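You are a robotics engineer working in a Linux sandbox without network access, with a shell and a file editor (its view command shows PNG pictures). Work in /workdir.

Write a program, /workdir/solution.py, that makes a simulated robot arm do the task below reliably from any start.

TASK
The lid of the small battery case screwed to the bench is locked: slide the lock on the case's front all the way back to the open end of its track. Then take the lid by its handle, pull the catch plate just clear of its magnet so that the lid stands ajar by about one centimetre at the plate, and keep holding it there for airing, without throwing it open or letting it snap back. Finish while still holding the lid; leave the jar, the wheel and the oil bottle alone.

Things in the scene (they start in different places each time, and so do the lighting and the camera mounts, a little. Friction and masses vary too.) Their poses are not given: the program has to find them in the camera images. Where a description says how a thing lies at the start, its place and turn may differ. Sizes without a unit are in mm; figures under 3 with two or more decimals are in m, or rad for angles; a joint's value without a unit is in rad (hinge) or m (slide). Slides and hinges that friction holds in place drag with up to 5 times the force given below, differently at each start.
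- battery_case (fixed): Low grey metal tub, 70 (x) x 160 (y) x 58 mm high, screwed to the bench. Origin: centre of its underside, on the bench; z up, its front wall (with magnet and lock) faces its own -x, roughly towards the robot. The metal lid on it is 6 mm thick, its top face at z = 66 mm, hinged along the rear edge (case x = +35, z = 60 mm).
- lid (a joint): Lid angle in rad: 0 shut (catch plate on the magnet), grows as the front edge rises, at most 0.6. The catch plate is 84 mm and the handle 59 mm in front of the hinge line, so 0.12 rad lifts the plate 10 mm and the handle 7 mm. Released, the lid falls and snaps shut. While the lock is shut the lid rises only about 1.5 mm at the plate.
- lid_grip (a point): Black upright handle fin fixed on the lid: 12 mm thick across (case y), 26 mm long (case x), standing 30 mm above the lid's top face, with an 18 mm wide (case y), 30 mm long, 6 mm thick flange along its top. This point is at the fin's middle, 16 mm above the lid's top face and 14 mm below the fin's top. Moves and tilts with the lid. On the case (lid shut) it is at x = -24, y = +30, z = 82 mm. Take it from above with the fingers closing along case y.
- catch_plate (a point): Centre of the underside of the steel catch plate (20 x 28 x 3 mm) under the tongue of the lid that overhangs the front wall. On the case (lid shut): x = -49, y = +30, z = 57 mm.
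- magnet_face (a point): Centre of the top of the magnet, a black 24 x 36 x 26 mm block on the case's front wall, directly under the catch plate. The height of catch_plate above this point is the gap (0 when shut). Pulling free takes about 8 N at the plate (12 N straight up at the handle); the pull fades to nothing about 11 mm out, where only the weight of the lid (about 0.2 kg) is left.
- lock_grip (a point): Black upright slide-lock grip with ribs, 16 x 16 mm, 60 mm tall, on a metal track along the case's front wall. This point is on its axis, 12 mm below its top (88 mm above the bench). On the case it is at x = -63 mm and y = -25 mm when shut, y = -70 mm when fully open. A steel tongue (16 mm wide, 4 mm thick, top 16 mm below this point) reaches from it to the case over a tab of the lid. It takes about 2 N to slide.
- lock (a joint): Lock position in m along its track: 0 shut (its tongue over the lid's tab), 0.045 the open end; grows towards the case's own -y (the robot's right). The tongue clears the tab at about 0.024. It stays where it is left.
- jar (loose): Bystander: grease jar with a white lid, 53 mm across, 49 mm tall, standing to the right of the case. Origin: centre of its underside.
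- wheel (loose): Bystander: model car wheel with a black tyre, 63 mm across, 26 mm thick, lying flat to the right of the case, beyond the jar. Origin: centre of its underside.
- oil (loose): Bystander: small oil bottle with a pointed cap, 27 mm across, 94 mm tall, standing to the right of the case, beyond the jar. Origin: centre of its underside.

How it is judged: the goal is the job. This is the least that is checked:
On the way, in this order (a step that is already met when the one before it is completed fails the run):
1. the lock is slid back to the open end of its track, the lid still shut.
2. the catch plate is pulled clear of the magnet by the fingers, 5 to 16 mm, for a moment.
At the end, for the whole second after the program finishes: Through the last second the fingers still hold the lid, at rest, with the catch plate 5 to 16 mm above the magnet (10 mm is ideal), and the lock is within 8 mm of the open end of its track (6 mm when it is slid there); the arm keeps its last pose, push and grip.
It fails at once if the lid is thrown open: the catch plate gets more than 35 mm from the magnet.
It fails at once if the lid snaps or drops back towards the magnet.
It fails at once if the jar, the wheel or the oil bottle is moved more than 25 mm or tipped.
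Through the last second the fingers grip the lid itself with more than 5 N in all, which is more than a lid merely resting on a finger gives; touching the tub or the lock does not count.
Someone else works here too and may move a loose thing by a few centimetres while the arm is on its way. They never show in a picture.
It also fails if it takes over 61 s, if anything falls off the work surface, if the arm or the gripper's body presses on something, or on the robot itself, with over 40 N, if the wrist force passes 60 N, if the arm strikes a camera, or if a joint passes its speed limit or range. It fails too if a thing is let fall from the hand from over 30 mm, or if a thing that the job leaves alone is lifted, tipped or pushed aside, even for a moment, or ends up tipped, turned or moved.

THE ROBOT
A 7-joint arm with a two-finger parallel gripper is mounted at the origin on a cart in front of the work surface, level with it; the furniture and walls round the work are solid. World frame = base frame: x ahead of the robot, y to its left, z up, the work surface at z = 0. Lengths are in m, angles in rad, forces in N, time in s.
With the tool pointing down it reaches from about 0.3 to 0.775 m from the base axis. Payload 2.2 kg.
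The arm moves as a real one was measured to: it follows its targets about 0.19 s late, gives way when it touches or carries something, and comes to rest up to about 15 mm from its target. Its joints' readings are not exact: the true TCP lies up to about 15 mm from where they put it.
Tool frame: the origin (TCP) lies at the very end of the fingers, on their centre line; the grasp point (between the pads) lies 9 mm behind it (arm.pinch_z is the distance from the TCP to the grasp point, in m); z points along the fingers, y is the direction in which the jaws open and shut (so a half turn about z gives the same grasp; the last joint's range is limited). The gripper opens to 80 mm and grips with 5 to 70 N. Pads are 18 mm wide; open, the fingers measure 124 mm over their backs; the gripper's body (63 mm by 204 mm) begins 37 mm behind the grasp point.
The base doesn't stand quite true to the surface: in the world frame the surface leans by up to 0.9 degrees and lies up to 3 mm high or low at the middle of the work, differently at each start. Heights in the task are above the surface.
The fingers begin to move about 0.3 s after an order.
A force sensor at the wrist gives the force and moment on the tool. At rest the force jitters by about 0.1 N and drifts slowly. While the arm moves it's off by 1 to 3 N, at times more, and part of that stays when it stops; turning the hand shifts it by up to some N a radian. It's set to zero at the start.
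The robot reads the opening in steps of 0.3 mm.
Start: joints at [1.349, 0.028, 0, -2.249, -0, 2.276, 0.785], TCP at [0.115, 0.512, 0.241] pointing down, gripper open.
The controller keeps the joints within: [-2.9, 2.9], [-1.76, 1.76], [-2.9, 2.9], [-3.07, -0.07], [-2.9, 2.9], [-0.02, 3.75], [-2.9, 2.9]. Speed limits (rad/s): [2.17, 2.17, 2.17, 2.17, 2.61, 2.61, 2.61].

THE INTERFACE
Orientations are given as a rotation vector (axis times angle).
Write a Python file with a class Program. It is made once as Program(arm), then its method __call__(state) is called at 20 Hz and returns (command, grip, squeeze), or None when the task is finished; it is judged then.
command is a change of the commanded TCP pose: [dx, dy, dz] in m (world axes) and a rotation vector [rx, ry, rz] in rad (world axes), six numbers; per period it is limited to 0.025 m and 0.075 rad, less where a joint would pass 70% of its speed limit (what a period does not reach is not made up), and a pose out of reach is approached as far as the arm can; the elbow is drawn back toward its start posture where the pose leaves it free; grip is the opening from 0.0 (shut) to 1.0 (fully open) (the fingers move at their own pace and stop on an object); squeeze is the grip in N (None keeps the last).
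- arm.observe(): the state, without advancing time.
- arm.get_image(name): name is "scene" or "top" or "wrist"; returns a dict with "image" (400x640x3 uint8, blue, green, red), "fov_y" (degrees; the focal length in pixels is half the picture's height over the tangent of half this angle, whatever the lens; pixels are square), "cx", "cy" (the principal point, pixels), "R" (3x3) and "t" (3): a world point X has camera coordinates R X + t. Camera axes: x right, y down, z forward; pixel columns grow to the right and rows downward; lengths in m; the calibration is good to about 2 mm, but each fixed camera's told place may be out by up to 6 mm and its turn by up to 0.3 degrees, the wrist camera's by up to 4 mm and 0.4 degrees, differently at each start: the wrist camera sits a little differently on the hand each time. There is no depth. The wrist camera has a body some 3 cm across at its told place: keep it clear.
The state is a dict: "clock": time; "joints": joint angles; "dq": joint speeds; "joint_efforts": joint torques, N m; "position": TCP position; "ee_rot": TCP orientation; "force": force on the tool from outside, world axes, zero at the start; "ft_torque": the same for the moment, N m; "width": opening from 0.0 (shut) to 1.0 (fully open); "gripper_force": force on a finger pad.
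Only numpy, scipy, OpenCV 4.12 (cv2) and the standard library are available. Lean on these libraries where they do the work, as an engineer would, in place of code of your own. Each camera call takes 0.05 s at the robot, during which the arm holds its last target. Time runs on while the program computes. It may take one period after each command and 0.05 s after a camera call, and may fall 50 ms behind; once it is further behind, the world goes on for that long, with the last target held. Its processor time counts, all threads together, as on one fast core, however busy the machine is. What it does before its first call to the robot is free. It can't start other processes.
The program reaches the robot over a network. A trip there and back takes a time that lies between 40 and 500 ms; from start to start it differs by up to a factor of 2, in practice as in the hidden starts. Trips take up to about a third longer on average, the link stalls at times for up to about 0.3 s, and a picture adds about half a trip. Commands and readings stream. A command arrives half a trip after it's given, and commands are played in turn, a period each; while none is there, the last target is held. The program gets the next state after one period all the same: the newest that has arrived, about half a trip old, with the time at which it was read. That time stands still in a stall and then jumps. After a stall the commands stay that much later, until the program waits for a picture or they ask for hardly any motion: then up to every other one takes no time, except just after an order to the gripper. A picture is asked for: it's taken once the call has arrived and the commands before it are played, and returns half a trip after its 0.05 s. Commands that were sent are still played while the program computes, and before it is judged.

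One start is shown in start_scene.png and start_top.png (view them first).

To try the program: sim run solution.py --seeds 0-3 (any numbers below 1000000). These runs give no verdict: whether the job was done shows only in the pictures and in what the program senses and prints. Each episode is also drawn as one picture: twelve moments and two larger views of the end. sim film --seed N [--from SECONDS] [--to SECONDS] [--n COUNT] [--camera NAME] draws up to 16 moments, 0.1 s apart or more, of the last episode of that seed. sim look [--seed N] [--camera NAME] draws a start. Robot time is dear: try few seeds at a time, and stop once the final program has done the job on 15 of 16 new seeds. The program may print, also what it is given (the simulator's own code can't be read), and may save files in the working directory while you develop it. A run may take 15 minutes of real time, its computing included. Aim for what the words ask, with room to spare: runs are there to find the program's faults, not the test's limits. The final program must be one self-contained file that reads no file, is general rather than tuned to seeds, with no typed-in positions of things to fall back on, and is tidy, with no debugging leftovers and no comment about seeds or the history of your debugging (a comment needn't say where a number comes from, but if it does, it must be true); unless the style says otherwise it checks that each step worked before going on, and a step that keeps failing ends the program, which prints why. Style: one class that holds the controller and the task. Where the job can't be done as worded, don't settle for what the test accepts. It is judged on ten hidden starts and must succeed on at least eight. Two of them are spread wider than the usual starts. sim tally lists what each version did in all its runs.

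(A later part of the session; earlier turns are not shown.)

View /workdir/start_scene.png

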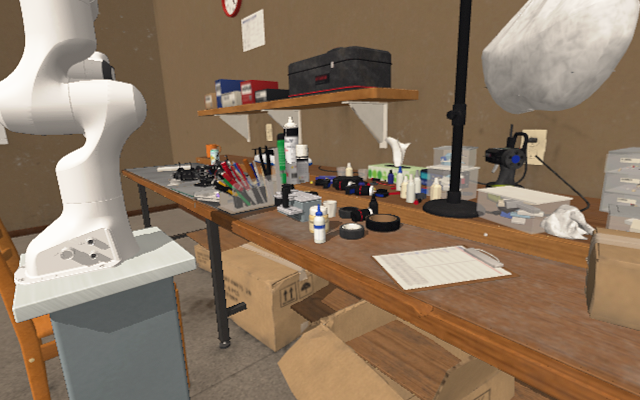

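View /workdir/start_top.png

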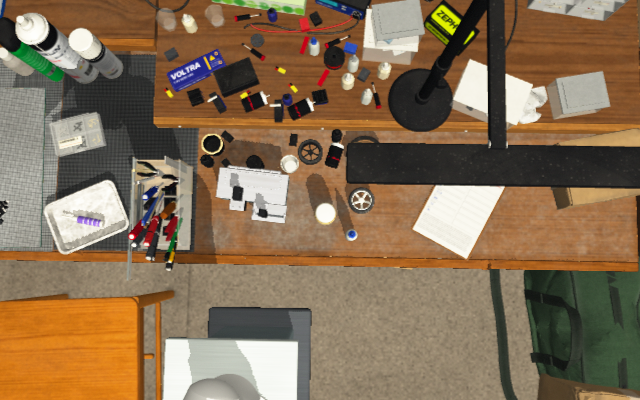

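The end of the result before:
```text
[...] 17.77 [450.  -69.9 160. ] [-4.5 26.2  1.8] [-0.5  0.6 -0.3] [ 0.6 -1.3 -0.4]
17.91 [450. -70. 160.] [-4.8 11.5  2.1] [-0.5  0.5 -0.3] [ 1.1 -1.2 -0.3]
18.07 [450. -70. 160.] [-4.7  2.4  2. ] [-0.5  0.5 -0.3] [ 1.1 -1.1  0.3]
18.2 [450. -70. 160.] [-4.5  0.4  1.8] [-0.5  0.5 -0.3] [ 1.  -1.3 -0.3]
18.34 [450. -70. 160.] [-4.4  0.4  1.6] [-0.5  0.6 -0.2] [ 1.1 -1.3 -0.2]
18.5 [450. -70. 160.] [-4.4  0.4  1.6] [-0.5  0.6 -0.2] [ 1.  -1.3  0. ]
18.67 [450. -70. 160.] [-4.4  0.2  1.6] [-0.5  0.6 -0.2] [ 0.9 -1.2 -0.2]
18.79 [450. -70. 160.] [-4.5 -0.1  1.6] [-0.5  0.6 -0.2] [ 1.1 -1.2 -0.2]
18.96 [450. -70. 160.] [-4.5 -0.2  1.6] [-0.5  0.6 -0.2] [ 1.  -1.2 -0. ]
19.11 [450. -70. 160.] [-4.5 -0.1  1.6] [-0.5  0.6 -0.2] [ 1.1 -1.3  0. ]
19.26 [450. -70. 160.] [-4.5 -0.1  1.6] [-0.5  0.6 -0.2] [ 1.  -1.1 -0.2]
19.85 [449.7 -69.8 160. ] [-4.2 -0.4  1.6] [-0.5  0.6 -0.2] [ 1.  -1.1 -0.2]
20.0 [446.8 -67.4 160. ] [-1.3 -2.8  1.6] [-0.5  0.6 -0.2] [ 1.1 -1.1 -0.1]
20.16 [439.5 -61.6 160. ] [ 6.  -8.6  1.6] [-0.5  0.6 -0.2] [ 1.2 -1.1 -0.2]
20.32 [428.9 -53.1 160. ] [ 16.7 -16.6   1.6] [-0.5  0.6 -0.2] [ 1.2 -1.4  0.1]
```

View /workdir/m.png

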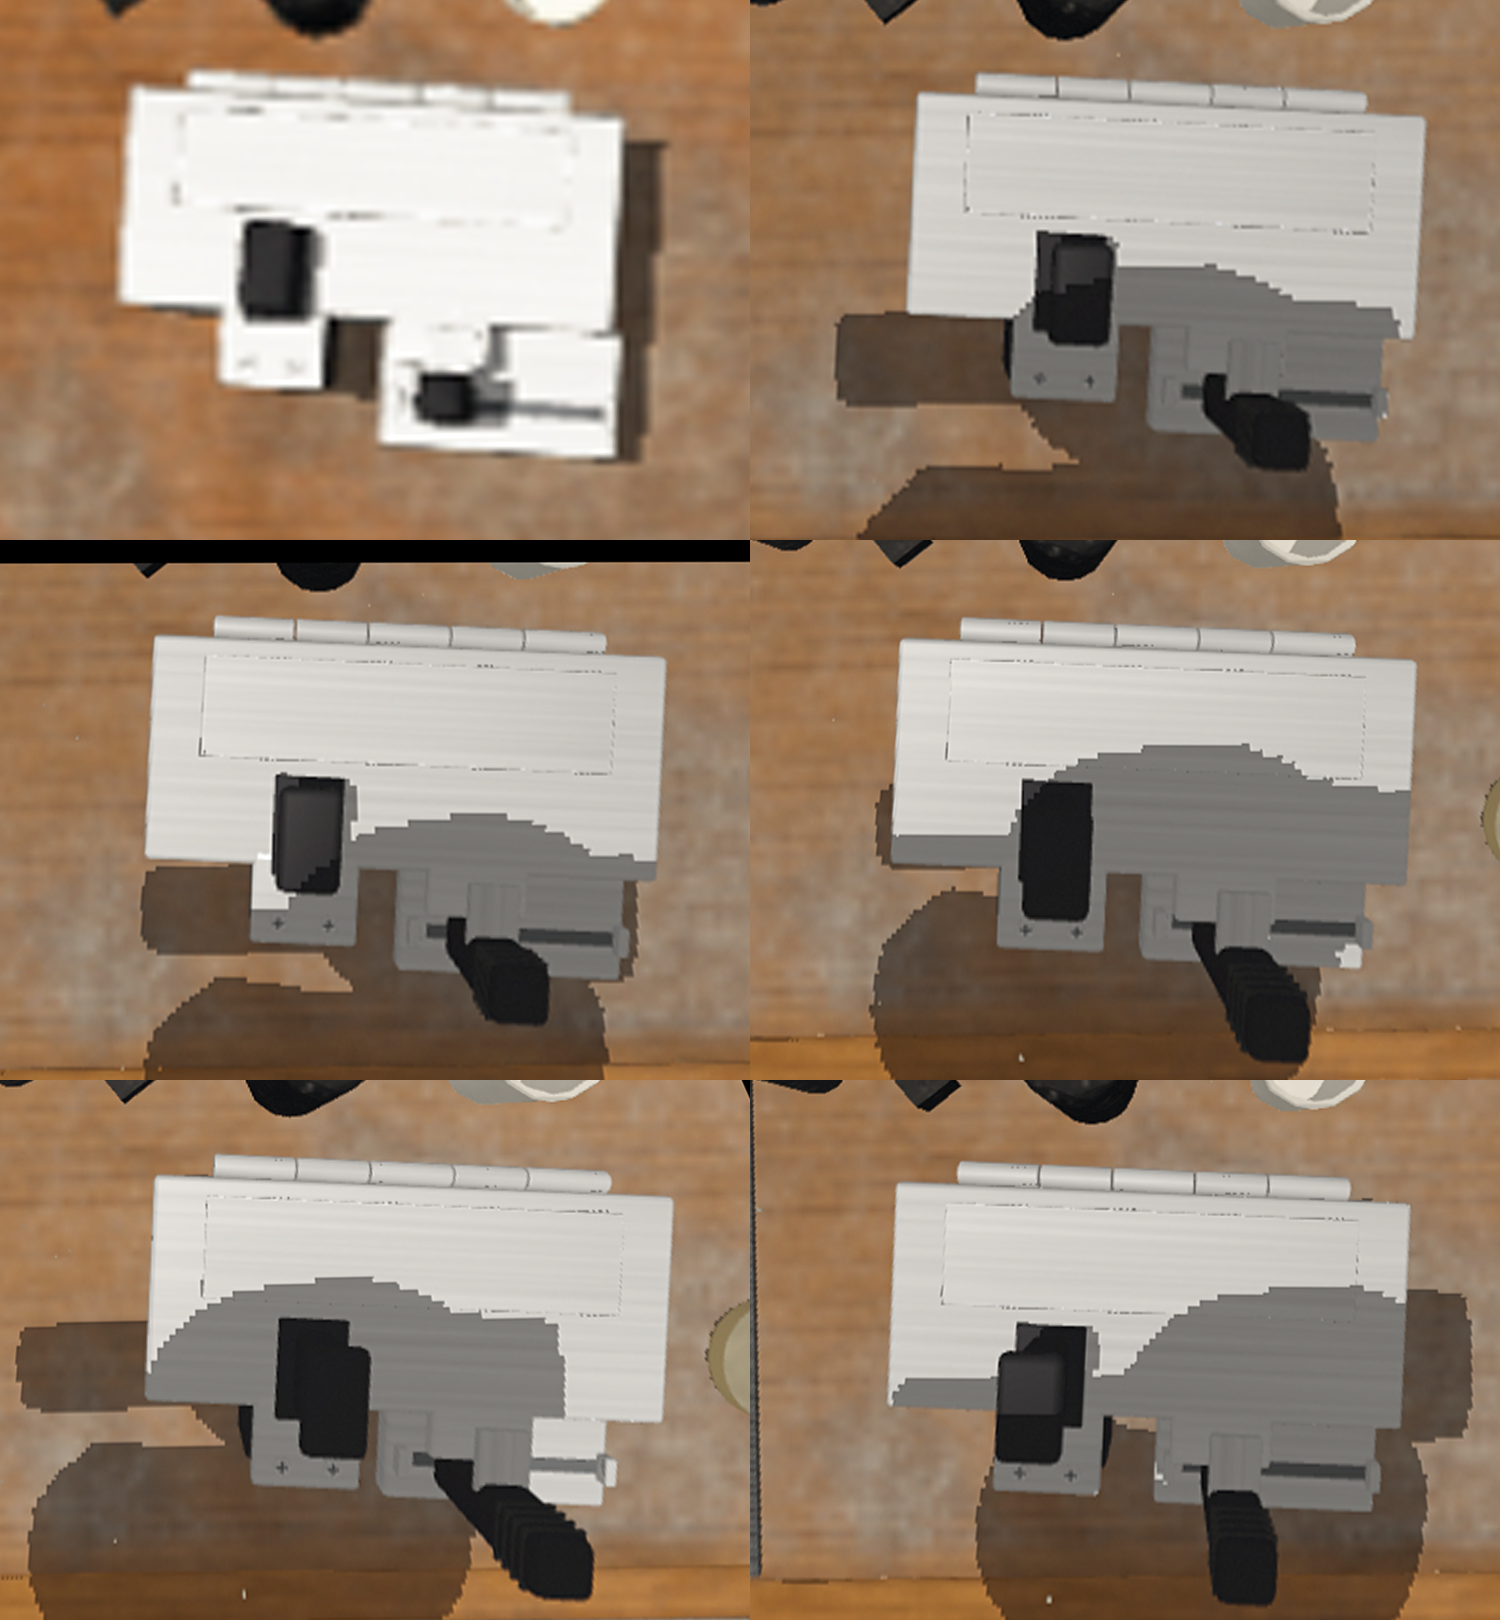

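```bash
cd /workdir; cat > a2.py <<'E'
import cv2,numpy as np,pickle,glob
from scipy.spatial.transform import Rotation as Rot
from scipy.optimize import least_squares
from scipy.ndimage import gaussian_filter1d as gf
np.set_printoptions(precision=2,suppress=True,linewidth=200)
P,L=pickle.load(open(glob.glob('d/probe*')[0],'rb'))
def proj(im,X):
    f=200/np.tan(np.radians(im['fov_y']/2)); c=X@im['R'].T+im['t']; return c[:,:2]/c[:,2:]*f+[im['cx'],im['cy']]
def model(d):
    W,xr,xf,xt,y0,y1,xh=d
    # counter-clockwise from above
    E=[((xr,68),(xr,W-3)),((xr-3,W),(xf+3,W)),((xf,W-3),(xf,55)),((xt,y1-3),(xt,y0+3)),((xf+3,-W),(xr-3,-W)),((xr,-W+3),(xr,-68)),((xf,9),(xf,5))]
    n=[8,30,12,14,30,8,2]
    X=[];N=[]
    for (a,b),k in zip(E,n):
        a=np.r_[a,66];b=np.r_[b,66];t=(b-a)/np.linalg.norm(b-a)
        X+=list(np.linspace(a,b,k));N+=[[t[1],-t[0],0]]*k
    K=[0]*len(X)
    for a,b,k in (((-39,35,96),(-39,25,96),8),((-71,-21,100),(-71,-29,100),0)):
        a=np.array(a);b=np.array(b);t=(b-a)/np.linalg.norm(b-a)
        X+=list(np.linspace(a,b,k));N+=[[t[1],-t[0],0]]*k;K+=[1]*k
    return np.array(X)/1e3,np.array(N),np.array(K)
def W(p,X): return Rot.from_rotvec(p[3:6]).apply(X)+p[:3]
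views=[P[k][1] for k in (3,6,7,8,9,10)]
p=np.r_[.487,-.087,0,0,0,-.05,84,35,-37,-62,13,47,42]
for rng in (14,8,4,3,3):
    X,N,K=model(p[6:]);obs=[]
    for im in views:
        u=proj(im,W(p,X));T=np.c_[-N[:,1],N[:,0],N[:,2]];t=proj(im,W(p,X+T*1e-3))-u;n=np.c_[-t[:,1],t[:,0]];n/=np.linalg.norm(n,axis=1)[:,None]
        s=np.arange(-rng,rng+.01,.25);q=(u[:,None]+s[None,:,None]*n[:,None]).astype('f4')
        c=cv2.remap(im['image'].astype('f4'),q[...,0],q[...,1],cv2.INTER_LINEAR)
        ch=(c[...,2]-c[...,0])/(c.sum(2)+30)
        g=gf(ch,3,axis=1,order=1); m=np.linalg.norm(gf(c,3,axis=1,order=1),axis=2)
        g[K==1]=m[K==1]
        i=g.argmax(1); w=m**2*(abs(np.arange(len(s))-i[:,None])<=7)+1e-9; o=(w*s).sum(1)/w.sum(1)
        obs.append((u+o[:,None]*n,n*(u[:,1:]>5)))
    def res(p):
        X,N,K=model(p[6:])
        return np.concatenate([((proj(im,W(p,X))-u)*n).sum(1) for im,(u,n) in zip(views,obs)])
    r=least_squares(res,p,loss='soft_l1',f_scale=.4,x_scale='jac');p=r.x
    print(p[:3]*1e3,np.degrees(p[3:6]),p[6:],np.median(abs(r.fun)))
out=[]
for im,(u,n) in zip(views,obs):
    I=cv2.resize(im['image'],None,fx=3,fy=3,interpolation=cv2.INTER_CUBIC)
    I=(255*(I/255)**.6).astype('u1')
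    for a in u: cv2.circle(I,tuple(np.int32(a*3+1.5)),1,(0,0,255),-1)
    for c,h in (((-24,30,96),(15,9)),((-63,-25,100),(8,8)),((-63,-25,72),(8,8)),((-24,30,66),(13,6)),((-55,-46,40),(20,42))):
        B=np.array([[c[0]+a*h[0],c[1]+b*h[1],c[2]] for a,b in ((1,1),(1,-1),(-1,-1),(-1,1))])/1e3
        cv2.polylines(I,[np.int32(proj(im,W(p,B))*3+1.5)],True,(0,255,0))
    out.append(I[0:860,500:1750])
cv2.imwrite('m.png',np.vstack([np.hstack(out[i:i+2]) for i in (2,4)]))
E
python3 a2.py
```

View /workdir/m.png

```text
[488.68 -82.87   8.33] [-0.08  0.22 -2.84] [ 8.22e+01  3.52e+01 -3.73e+01 -2.06e+02  1.34e+06 -1.78e+09  4.20e+01] 0.7546711206031517
[488.55 -82.85   8.4 ] [-0.09  0.19 -2.84] [ 8.22e+01  3.54e+01 -3.71e+01 -2.52e+02 -4.75e+11  1.25e+13  4.20e+01] 0.6813211272145236
/workdir/a2.py:29: RuntimeWarning: invalid value encountered in divide
  u=proj(im,W(p,X));T=np.c_[-N[:,1],N[:,0],N[:,2]];t=proj(im,W(p,X+T*1e-3))-u;n=np.c_[-t[:,1],t[:,0]];n/=np.linalg.norm(n,axis=1)[:,None]
Traceback (most recent call last):
  File "/workdir/a2.py", line 40, in <module>
    r=least_squares(res,p,loss='soft_l1',f_scale=.4,x_scale='jac');p=r.x
ValueError: Residuals are not finite in the initial point.
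```

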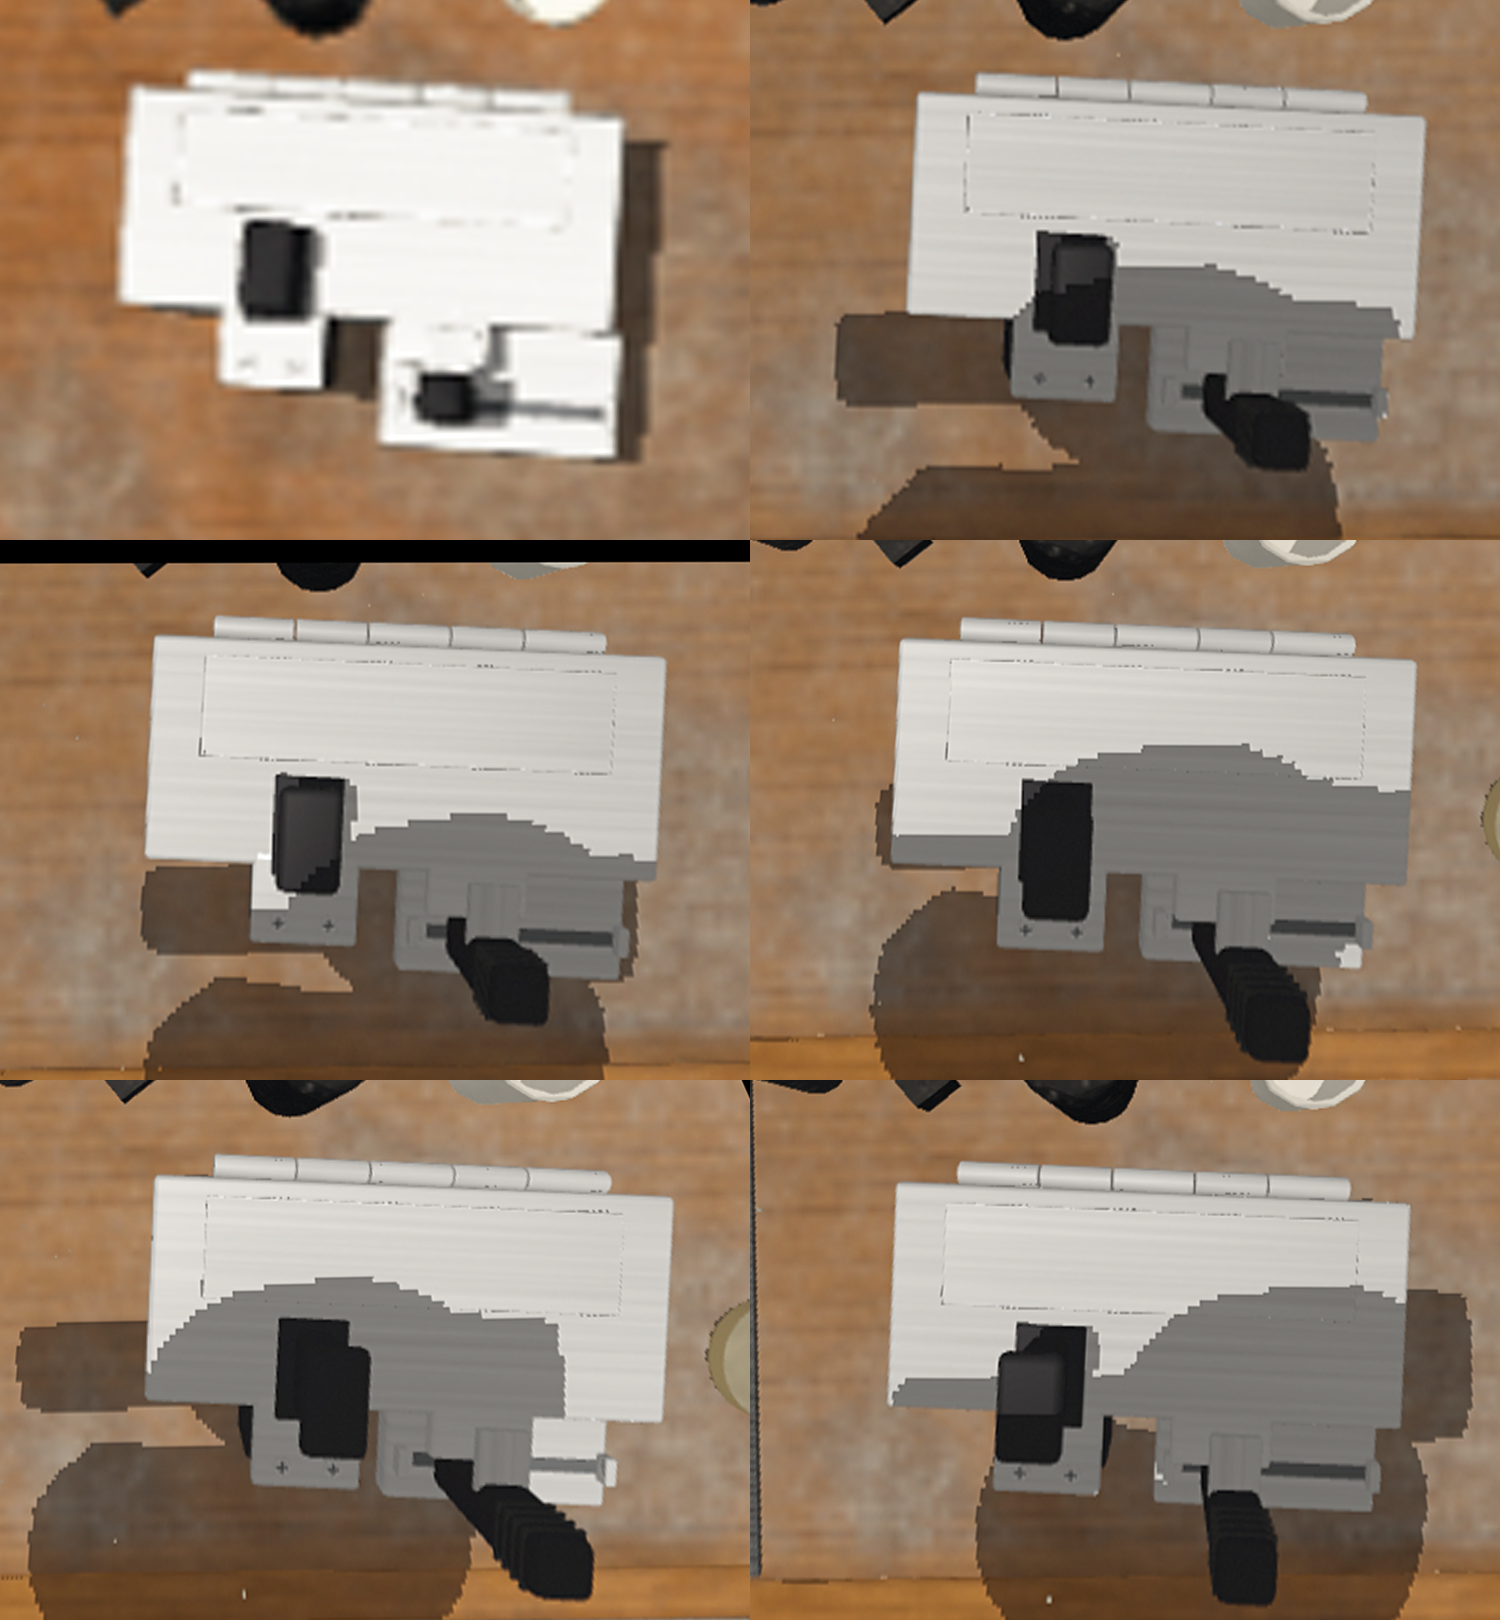

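```bash
cd /workdir; sed -i 's/W,xr,xf,xt,y0,y1,xh=d/W,xr,xf,xt=d;y0,y1=14,46/; s/p=np.r_\[.487.*/p=np.r_[.4885,-.083,.008,0,0,-.05,82,35,-37,-62]/; s/(14,8,4,3,3)/(8,4,3,3)/' a2.py
cat >> a2.py <<'E'
for im,(u,n) in zip(views,obs):
    r=least_squares(lambda q:((proj(im,W(q,X))-u)*n).sum(1),p[:6],loss='soft_l1',f_scale=.4,x_scale='jac')
    print(W(r.x,np.array([-.024,.03,.082]))*1e3,np.degrees(r.x[3:]),np.median(abs(r.fun)))
def res(q):
    X,N,K=model(np.r_[82,q[:3]])
    return np.concatenate([((proj(im,W(q[3+6*i:],X))-u)*n).sum(1) for i,(im,(u,n)) in enumerate(zip(views,obs))])
r=least_squares(res,np.r_[p[7:],np.tile(p[:6],6)],loss='soft_l1',f_scale=.4,x_scale='jac');print(r.x[:3],np.median(abs(r.fun)))
E
python3 a2.py
```

View /workdir/m.png

```text
[488.77 -83.05   8.29] [-0.45  0.1  -2.53] [ 82.12  34.93 -37.02 -62.2 ] 0.7097959198072405
[488.67 -83.05   8.28] [-0.46  0.16 -2.52] [ 82.11  34.98 -36.97 -62.14] 0.7100293404759532
[488.59 -83.08   8.28] [-0.62  0.19 -2.53] [ 82.05  35.01 -36.96 -62.11] 0.6872745268434199
[488.61 -83.1    8.27] [-0.66  0.17 -2.53] [ 82.05  35.   -36.97 -62.13] 0.6663433923602325
[467.16 -53.52  89.1 ] [ 1.16  0.12 -2.55] 0.29587230885559135
[466.13 -51.98  89.93] [-0.64  0.   -2.6 ] 0.07662437623371252
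[466.06 -51.08  90.07] [-0.65  0.19 -2.45] 0.11110576835365171
[466.95 -50.99  90.3 ] [-0.64 -0.11 -2.49] 0.09873879051942526
[465.2  -51.63  89.88] [-0.29  0.33 -2.49] 0.09030891156863878
[466.37 -50.93  90.89] [ 0.39 -0.08 -2.55] 0.053024977851827415
[ 34.74 -37.2  -62.5 ] 0.09141752842242071
```

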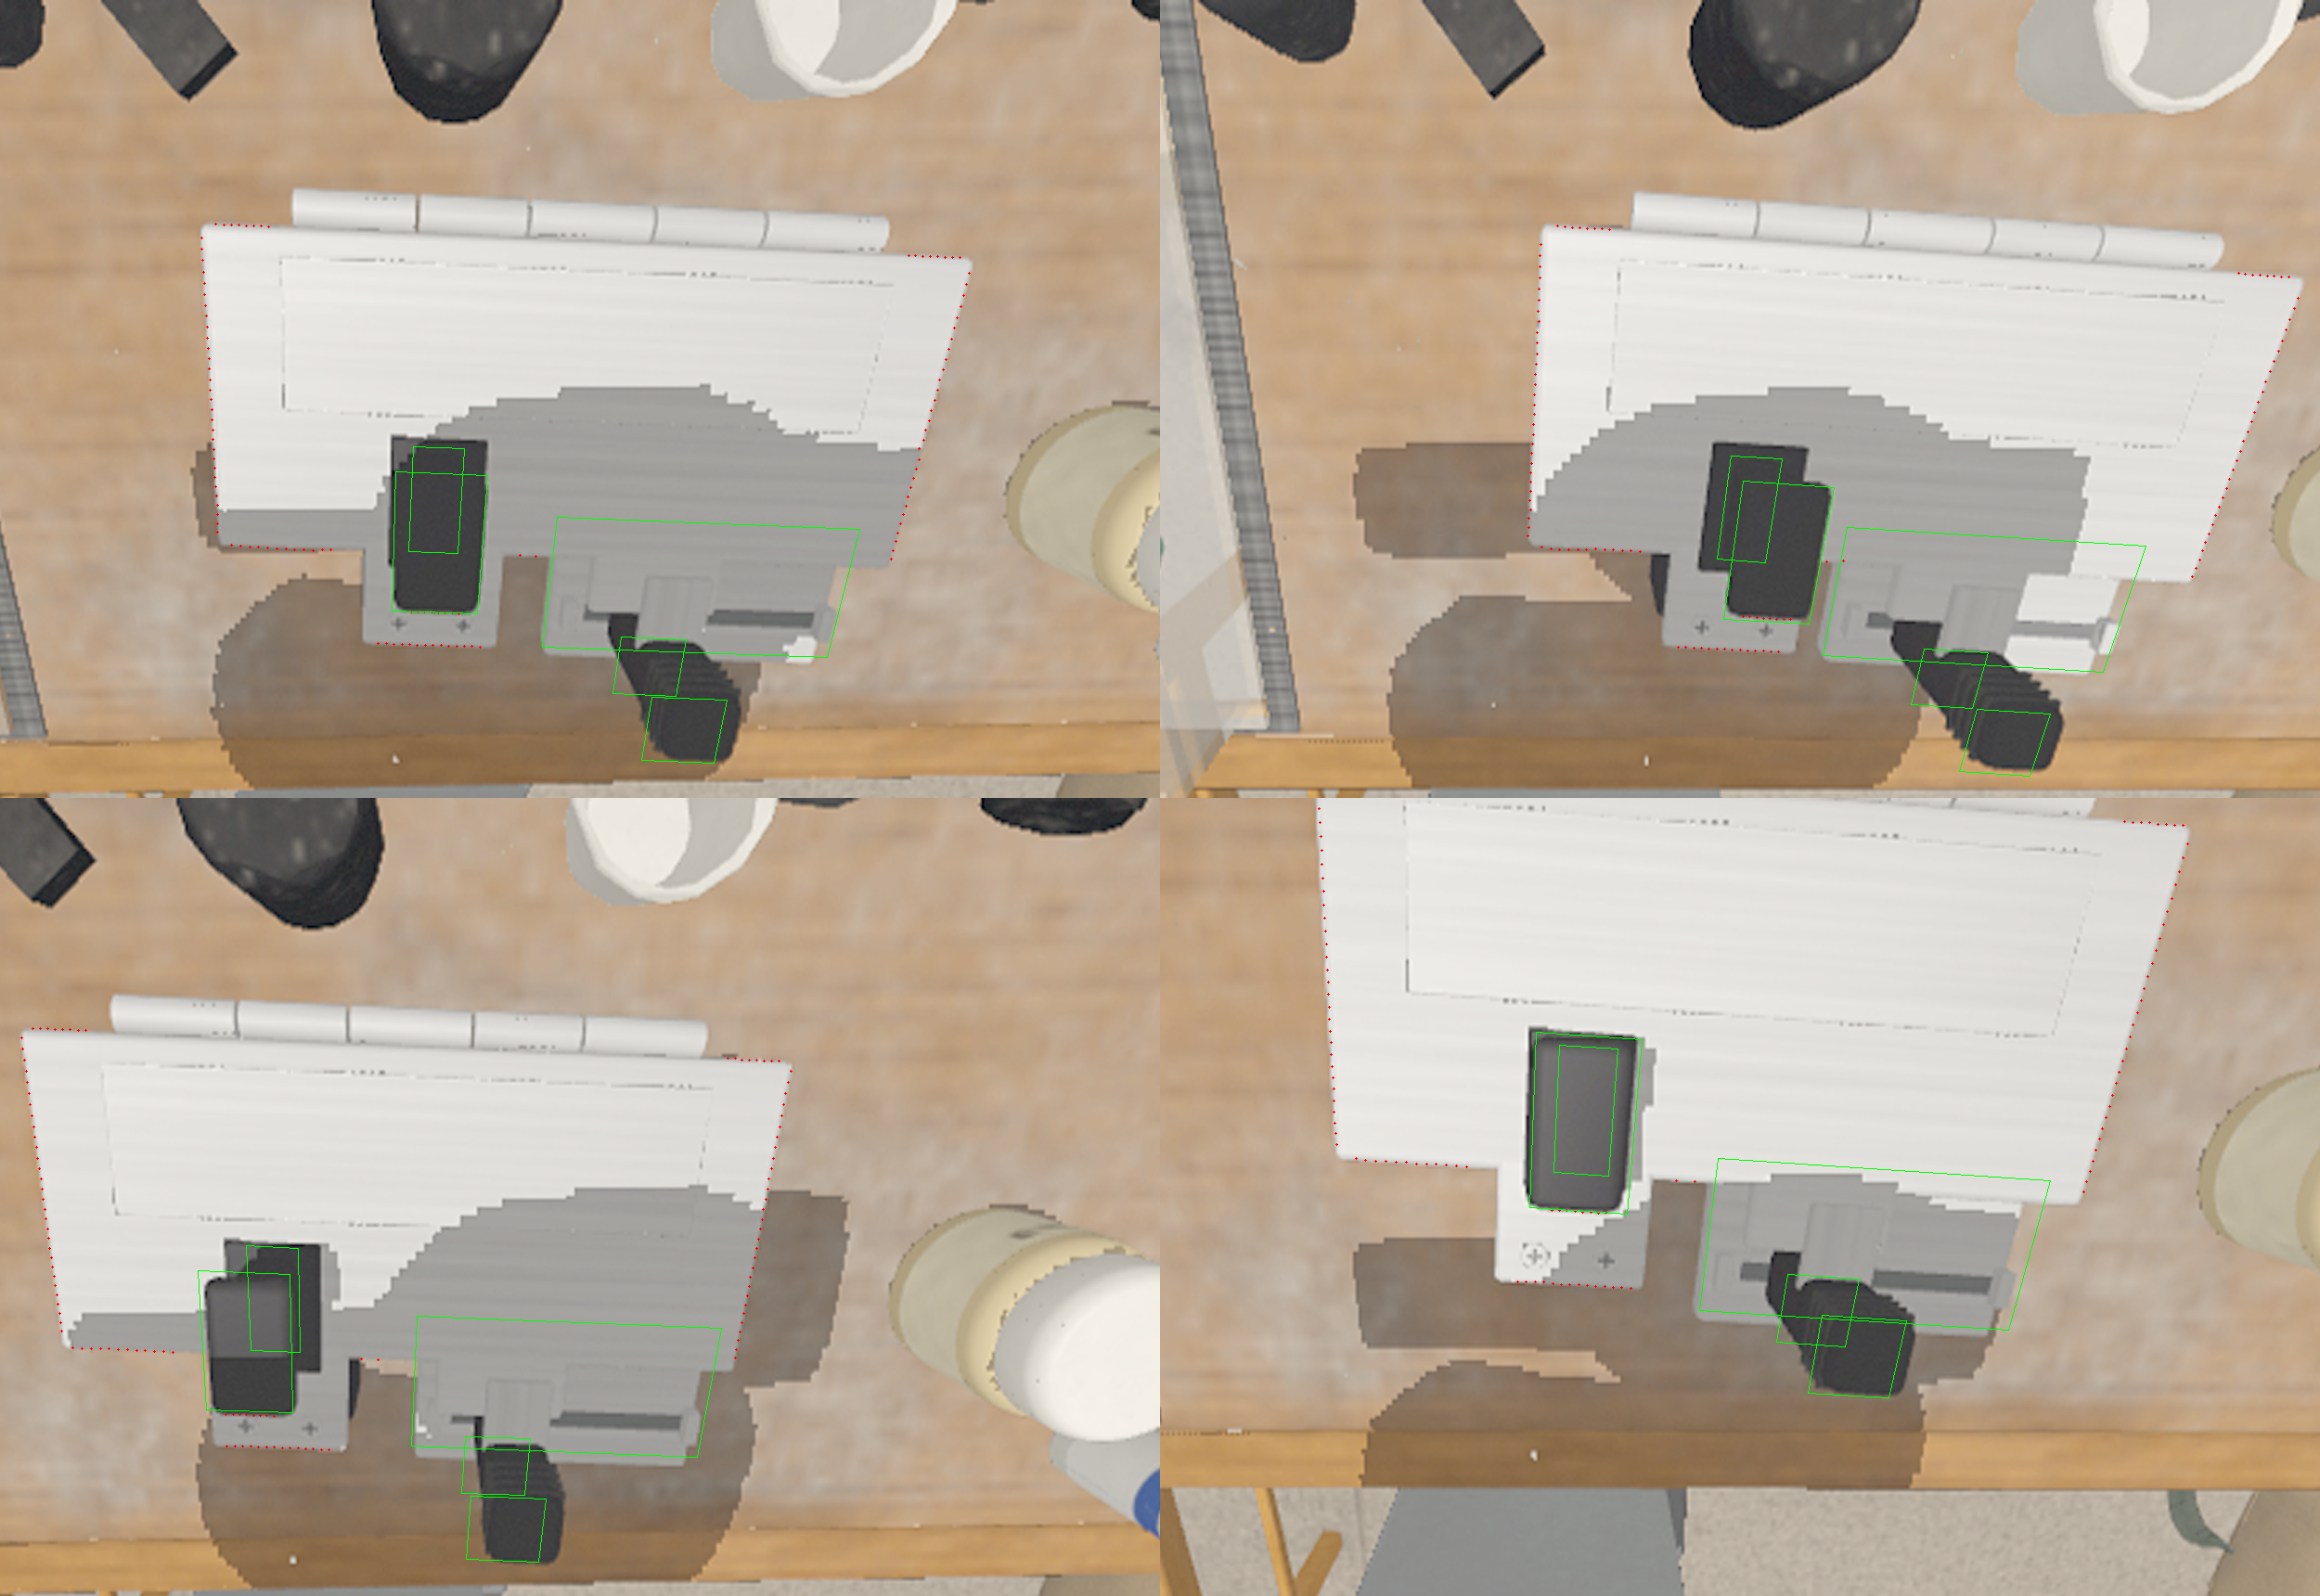

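```bash
cd /workdir; cat > solution.py <<'E'
"""Unlock the battery case, then hold its lid ajar by the handle."""
import cv2
import numpy as np
from scipy.ndimage import gaussian_filter1d
from scipy.optimize import least_squares
from scipy.spatial.transform import RigidTransform as Pose
from scipy.spatial.transform import Rotation

MM = 1e-3
PERIOD = 0.05

HINGE = np.array([35, 0, 60]) * MM
PLATE = np.array([-49, 30, 57]) * MM
HANDLE = np.array([-24, 30, 82]) * MM
LOCK = np.array([-63, -25, 88]) * MM
LOCK_WAY = np.array([0, -1, 0])
LOCK_TRAVEL = 45 * MM
LID_TOP = 66 * MM
METAL = [((-37, 35), (-82, 82), (66, 66)),
         ((35, 42), (-63, 63), (63, 63)),
         ((-62, -37), (13, 47), (66, 66)),
         ((-77, -35), (-85, -5), (40, 40))]
HANDLE_BOX = ((-39, -9), (21, 39), (66, 96))
LOCK_BOX = ((-71, -55), (-33, -17), (74, 100))
LID_EDGES = [((35, 68), (35, 79)), ((32, 82), (-34, 82)), ((-37, 79), (-37, 55)),
             ((-62, 43), (-62, 17)), ((-34, -82), (32, -82)), ((35, -79), (35, -68))]
DOWN = Rotation.from_rotvec([np.pi, 0, 0])
OPENING = 80 * MM


class StepFailed(Exception):
    pass


class Program:
    def __init__(self, arm):
        self.arm = arm
        self.state = arm.observe()
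        self.target = self.tool
        self.grip, self.squeeze = 1.0, 20.0
        self.trip = 0.5
        self.case = None
        self.steps = self.task()

    def __call__(self, state):
        self.state = state
        try:
            return next(self.steps, None)
        except StepFailed as why:
            print(f"Stopped at {state['clock']:.1f} s: {why}")
            return None

    @property
    def tool(self):
        return Pose.from_components(self.state["position"], Rotation.from_rotvec(self.state["ee_rot"]))

    def hand_at(self, point, above=0.0):
        return self.case * Pose.from_components(point + [0, 0, above - self.arm.pinch_z], DOWN)

    def command(self, pose):
        shift = pose.translation - self.target.translation
        turn = (pose.rotation * self.target.rotation.inv()).as_rotvec()
        self.target = pose
        return np.r_[shift, turn], self.grip, self.squeeze

    def wait(self, seconds):
        for _ in range(round(seconds / PERIOD)):
            yield self.command(self.target)

    @staticmethod
    def ease(seconds):
        u = np.linspace(0, 1, round(seconds / PERIOD) + 1)[1:]
        return u * u * (3 - 2 * u)

    def move(self, goal, seconds):
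        start = self.target
        shift = goal.translation - start.translation
        turn = (goal.rotation * start.rotation.inv()).as_rotvec()
        for u in self.ease(seconds):
            yield self.command(Pose.from_components(start.translation + u * shift, Rotation.from_rotvec(u * turn) * start.rotation))

    def swing(self, goal, seconds):
        start = self.target
        bearing = [np.arctan2(p.translation[1], p.translation[0]) for p in (start, goal)]
        about = np.array([0, 0, bearing[1] - bearing[0]])
        end = Pose.from_rotation(Rotation.from_rotvec(-about)) * goal
        shift = end.translation - start.translation
        turn = (end.rotation * start.rotation.inv()).as_rotvec()
        for u in self.ease(seconds):
            yield self.command(Pose.from_rotation(Rotation.from_rotvec(u * about)) * Pose.from_components(start.translation + u * shift, Rotation.from_rotvec(u * turn) * start.rotation))

    def settle(self):
        yield from self.wait(self.trip + 0.3)
        before = self.state
        for _ in range(30):
            yield self.command(self.target)
            span = self.state["clock"] - before["clock"]
            if span > 0.12:
                if np.linalg.norm(self.state["position"] - before["position"]) < 3 * MM * span:
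                    return
                before = self.state

    def reach(self, goal, seconds, tolerance=2 * MM, tries=3):
        for _ in range(tries):
            yield from self.move(goal * self.tool.inv() * self.target, seconds)
            yield from self.settle()
            self.note("reach", (goal.inv() * self.tool).translation * 1e3, (goal.inv() * self.tool).rotation.as_rotvec(degrees=True))
            if np.linalg.norm(goal.translation - self.tool.translation) < tolerance:
                return
            seconds = 0.2

    def note(self, *a):
        pass

    def picture(self, name):
        asked = self.arm.observe()["clock"]
        shot = self.arm.get_image(name)
        self.state = self.arm.observe()
        self.note("pic", self.state["clock"] - asked)
        self.trip = np.clip((self.state["clock"] - asked) / 1.5, 0.1, 0.7)
        f = shot["image"].shape[0] / 2 / np.tan(np.radians(shot["fov_y"]) / 2)
        lens = np.array([[f, 0, shot["cx"]], [0, f, shot["cy"]], [0, 0, 1]])
        return shot["image"].astype(np.float32), lens @ np.c_[shot["R"], shot["t"]]

    @staticmethod
    def project(camera, points):
        rays = points @ camera[:, :3].T + camera[:, 3]
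        return rays[:, :2] / rays[:, 2:]

    @staticmethod
    def corners(box):
        return np.array(np.meshgrid(*box)).reshape(3, -1).T * MM

    def paint(self, canvas, camera, pose, box, value):
        pixels = self.project(camera, pose.apply(self.corners(box)))
        cv2.fillConvexPoly(canvas, cv2.convexHull(np.int32(np.round(pixels * 16))), value, shift=4)

    @staticmethod
    def warmth(image):
        return (image[..., 2] - image[..., 0]) / (image.sum(axis=-1) + 30)

    def match_case(self, view, centre, span, yaws):
        image, camera = view
        cell, half = 2 * MM, 58
        size = 2 * (np.round(np.array(span) / cell).astype(int) + half) + 1
        origin = centre - cell * (size // 2)
        to_image = camera @ [[cell, 0, origin[0]], [0, cell, origin[1]], [0, 0, LID_TOP], [0, 0, 1]]
        metal = np.clip((0.09 - np.abs(self.warmth(image))) / 0.05, 0, 1) * np.clip((image.min(axis=2) - 60) / 50, 0, 1)
        plan = cv2.warpPerspective(metal, to_image, tuple(size), flags=cv2.INTER_LINEAR | cv2.WARP_INVERSE_MAP)
        corner = size // 2 - half
        to_template = np.linalg.inv(to_image @ [[1, 0, corner[0]], [0, 1, corner[1]], [0, 0, 1]]) @ camera
        found = []
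        for yaw in yaws:
            turn = Rotation.from_rotvec([0, 0, yaw])
            pose = Pose.from_components([*centre, 0], turn)
            template = np.zeros((2 * half + 1,) * 2, np.float32)
            for box in METAL:
                self.paint(template, to_template, pose, box, 1)
            near = cv2.dilate(template, np.ones((11, 11)))
            for box in (HANDLE_BOX, LOCK_BOX):
                self.paint(template, to_template, pose, box, 0)
            rest = near - template
            kernel = template / template.sum() - rest / rest.sum()
            _, score, _, at = cv2.minMaxLoc(cv2.matchTemplate(plan, kernel, cv2.TM_CCORR))
            found.append((score, Pose.from_components([*(origin + cell * (np.array(at) + half)), 0], turn)))
        return max(found, key=lambda match: match[0])

    def fit_lid(self, view, guess, reaches=(12, 6, 3)):
        image, camera = view
        points, along = [], []
        for a, b in np.array(LID_EDGES) * MM:
            length = np.linalg.norm(b - a)
            for point in np.linspace(a, b, round(length / (2 * MM)) + 1):
                points.append([*point, LID_TOP])
                along.append([*(b - a) / length, 0])
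        points, along = np.array(points), np.array(along)
        middle = points.mean(axis=0)
        camera = camera @ guess.as_matrix()

        def pixels(x, offset=0.0):
            return self.project(camera, Rotation.from_rotvec(x[3:]).apply(points + offset - middle) + middle + x[:3])

        x = np.zeros(6)
        for reach in reaches:
            at = pixels(x)
            normal = (pixels(x, along * MM) - at) @ [[0, 1], [-1, 0]]
            normal /= np.linalg.norm(normal, axis=1, keepdims=True)
            steps = np.arange(-reach, reach + 0.1, 0.25)
            grid = np.float32(at[:, None] + steps[:, None] * normal[:, None])
            colour = cv2.remap(image, grid, None, cv2.INTER_LINEAR, borderMode=cv2.BORDER_REPLICATE)
            rise = gaussian_filter1d(self.warmth(colour), 3, axis=1, order=1)
            change = (gaussian_filter1d(colour, 3, axis=1, order=1) ** 2).sum(axis=2)
            weight = (change + 1e-6) * (np.abs(steps - steps[rise.argmax(axis=1), None]) < 2)
            edge = at + normal * (weight @ steps / weight.sum(axis=1))[:, None]
            seen = (rise.max(axis=1) > 0.002) & np.all((edge > 2) & (edge < np.array(image.shape[1::-1]) - 3), axis=1)

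            def misfit(x):
                return np.r_[((pixels(x) - edge) * normal).sum(axis=1)[seen], x[:3] / 0.05, x[3:] / 0.1]

            fit = least_squares(misfit, x, loss="cauchy", f_scale=reach / 8, x_scale=[1, 1, 1, 15, 15, 15], ftol=1e-4, max_nfev=30)
            x = fit.x
        turn = Rotation.from_rotvec(x[3:])
        pose = guess * Pose.from_components(middle + x[:3] - turn.apply(middle), turn)
        return np.sum(np.abs(fit.fun[:-6]) < 0.8) / len(points), pose

    def lock_position(self, view):
        image, camera = view
        dark = np.clip((90 - image.max(axis=2)) / 30, 0, 1) * np.clip((0.08 - self.warmth(image)) / 0.04, 0, 1)
        places = np.arange(-6, 54) * MM
        scores = []
        for place in places:
            mask = np.zeros(dark.shape, np.uint8)
            self.paint(mask, camera, self.case * Pose.from_translation(place * LOCK_WAY), LOCK_BOX, 1)
            scores.append(cv2.mean(dark, mask)[0])
        scores = gaussian_filter1d(scores, 2)
        self.note("lock", places[np.argmax(scores)] * 1e3, scores.max())
        return places[np.argmax(scores)]

    def lid_at(self, angle):
        turn = Rotation.from_rotvec([0, angle, 0])
        return self.case * Pose.from_components(HINGE - turn.apply(HINGE), turn)

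    def relook(self):
        view = self.picture("wrist")
        q, case = self.fit_lid(view, self.case)
        self.note("fit", q, case.translation * 1e3, case.rotation.as_rotvec(degrees=True), case.apply(HANDLE) * 1e3)
        if q > .6:
            self.case = case
        self.lock_position(view)

    def task(self):
        score, self.case = self.match_case(self.picture("top"), np.array([0.53, 0]), (0.24, 0.4), np.radians(np.arange(-45, 46, 3)))
        self.note("top", score, self.case.translation * 1e3, self.case.rotation.as_rotvec(degrees=True))
        look = np.array([-45, 5, 170]) * MM
        yield from self.swing(self.hand_at(look, 0.1), 2.6)
        self.grip = 0.55
        yield from self.move(self.hand_at(look), 0.9)
        yield from self.settle()
        view = self.picture("wrist")
        score, self.case = self.match_case(view, self.case.translation[:2], (0.04, 0.04), self.case.rotation.as_rotvec()[2] + np.radians(np.arange(-4, 5)))
        self.note("wrist", score, self.case.translation * 1e3, self.case.rotation.as_rotvec(degrees=True))
        self.relook()
        yield from self.reach(self.hand_at(LOCK, 0.036), 1.0, tries=2)
        self.relook()
        yield from self.reach(self.hand_at(LOCK), 1.0)
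        self.relook()
        self.grip, self.squeeze = 0, 30
        self.note("grip")
        yield from self.wait(1.5)
        self.note("slide")
        way = self.case.rotation.apply(LOCK_WAY)
        p0, f0 = self.state["position"], self.state["force"]
        for i in range(80):
            yield self.command(Pose.from_translation(way * (1.5 if i < 28 else 0.6) * MM) * self.target)
            if (self.state["position"] - p0) @ way > 0.04 and (f0 - self.state["force"]) @ way > 14:
                break
        self.note("slid")
        yield from self.move(Pose.from_translation(way * ((self.state["position"] - self.target.translation) @ way)) * self.target, 0.5)
        yield from self.wait(0.3)
        self.grip = 0.55
        yield from self.wait(1.0)
        yield from self.move(self.hand_at(LOCK + LOCK_TRAVEL * LOCK_WAY, 0.045), 0.7)
        yield from self.move(self.hand_at(HANDLE, 0.045), 1.2)
        yield from self.settle()
        self.relook()
        yield from self.reach(self.hand_at(HANDLE), 1.0)
        self.relook()
        self.note("grip")
        self.grip, self.squeeze = 0, 60
        yield from self.wait(1.5)
        self.relook()
        self.note("pull")
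        held = self.case.inv() * self.target
        plate = self.tool.inv().apply(self.case.apply(HANDLE))
        for a in np.arange(0, 0.35, 0.003):
            yield self.command(self.lid_at(a) * held)
            if (self.case.inv() * self.tool).apply(plate)[2] - HANDLE[2] > 4 * MM:
                break
        self.note("pulled", a)
        for _ in range(2):
            yield from self.wait(1.5)
            rise = (self.case.inv() * self.tool).apply(plate)[2] - HANDLE[2]
            q, lid = self.fit_lid(self.picture("wrist"), self.lid_at(rise / 0.059))
            d = self.case.inv() * lid
            self.note("lid", q, rise * 84 / 59 * 1e3, d.rotation.as_rotvec() * 84, (d.apply(PLATE) - PLATE) * 1e3, (d.apply(HINGE) - HINGE) * 1e3)
E
cat > devtail.py <<'E'

import pickle, time
np.set_printoptions(precision=2,suppress=True,linewidth=200)
_P=Program
class Program(_P):
    def __init__(s,arm):
        s.pics=[];s.log=[];s.notes=[]
        super().__init__(arm)
    def note(s,*a):
        print(f"{s.state['clock']:.2f}",*[round(float(x),3) if isinstance(x,(float,np.floating)) else x for x in a]); s.notes.append((s.state['clock'],a))
    def picture(s,name):
        v=super().picture(name); s.pics.append((name,v[0].astype('u1'),v[1],s.state,None if s.case is None else s.case.as_matrix())); return v
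    def __call__(s,st):
        r=super().__call__(st); s.log.append((st,s.target.as_matrix()))
        if r is None:
            n=f'd/run_{int(s.pics[0][1].sum())%100000}.pk'; print(n)
            pickle.dump((s.pics,s.log,s.notes,s.case.as_matrix()),open(n,'wb'))
        return r
E
cat > tr.py <<'E'
import sys,pickle,numpy as np
from solution import *
np.set_printoptions(formatter={'float':lambda x:f'{x:6.1f}'},linewidth=220)
P,L,N,C=pickle.load(open(sys.argv[1],'rb'));C=Pose.from_matrix(C).inv()
for st,T in L[::int(sys.argv[4])]:
    if float(sys.argv[2])<=st['clock']<=float(sys.argv[3]):
        T=C*Pose.from_matrix(T);A=C*Pose.from_components(st['position'],Rotation.from_rotvec(st['ee_rot']))
        g=[0,0,-.0088]
        print(f"{st['clock']:.2f} c",T.apply(g)*1e3,(T.rotation*DOWN.inv()).as_rotvec(degrees=True),'a',A.apply(g)*1e3,(A.rotation*DOWN.inv()).as_rotvec(degrees=True),'F',C.rotation.apply(st['force']),'M',10*C.rotation.apply(st['ft_torque']),f"{st['width']*80:.1f} {st['gripper_force']:.0f}")
E
cat solution.py devtail.py > dev.py; sim run dev.py --seeds 1
```

```text
seed 1: ran (32.06 s, 0.1 s of it while the program computed)
  peaks (forces smoothed over 0.04 s; joint_speed as a share of its limit): {'wrist_N': 17.39, 'joint_speed': 0.25}
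  printed:
    0.20 pic 0.2
    0.20 top 0.898 [476. -20.   0.] [0. 0. 9.]
    4.75 pic 0.342
    4.75 wrist 0.913 [482. -30.   0.] [0. 0. 9.]
    5.04 pic 0.292
    5.04 fit 0.972 [482.51 -31.17   2.68] [-1.29  0.53  9.06] [454.69  -3.43  84.27]
    5.04 lock 0.0 0.07
    6.85 reach [ 1.02 -0.62 -1.46] [ 0.25  0.03 -0.08]
    7.18 pic 0.333
    7.18 fit 0.794 [481.14 -29.68   2.96] [-1.68  0.81  8.92] [453.74  -1.28  84.47]
    7.18 lock 3.0 0.716
    8.82 reach [-0.48  0.09 -0.03] [ 0.29  0.11 -0.53]
    9.13 pic 0.308
    9.13 fit 0.598 [481.17 -28.11   2.82] [-1.48  0.63  9.12] [453.45  -0.13  84.36]
    9.13 lock 2.0 0.831
    9.13 grip
    10.62 slide
    14.61 slid
    19.29 pic 0.308
    19.29 fit 0.897 [483.51 -29.95   3.17] [-0.91  0.35  9.08] [455.47  -2.79  84.87]
    19.29 lock 43.0 0.01
    21.08 reach [-2.48  0.04 -1.42] [ 0.12 -1.46  0.04]
    21.93 reach [ 2.55  0.75 -0.52] [-0.14 -0.1  -0.  ]
    22.78 reach [ 2.32  0.73 -0.2 ] [-0.21 -0.04 -0.04]
    23.11 pic 0.325
    23.11 fit 0.626 [483.36 -28.61   3.42] [-0.06  0.55  9.08] [455.71  -2.62  85.64]
    23.11 lock 41.0 0.096
    23.11 grip
    24.92 pic 0.317
    24.92 fit 0.654 [483.43 -28.5    3.29] [-0.54  0.42  9.16] [455.51  -1.88  85.22]
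    24.92 lock 42.0 0.067
    24.92 pull
    27.07 pulled 0.126
    28.87 pic 0.308
    28.87 lid 0.477 7.823 [-2.63  3.53  3.72] [-0.92 -0.46  5.44] [0.4  3.35 2.75]
    30.68 pic 0.325
    30.68 lid 0.467 7.897 [-2.57  3.68  3.63] [-0.84 -0.43  5.6 ] [0.44 3.27 2.75]
    d/run_3408.pk
seed 1 drawn, picture: /workdir/pics/film_2_1.png
1 run
```

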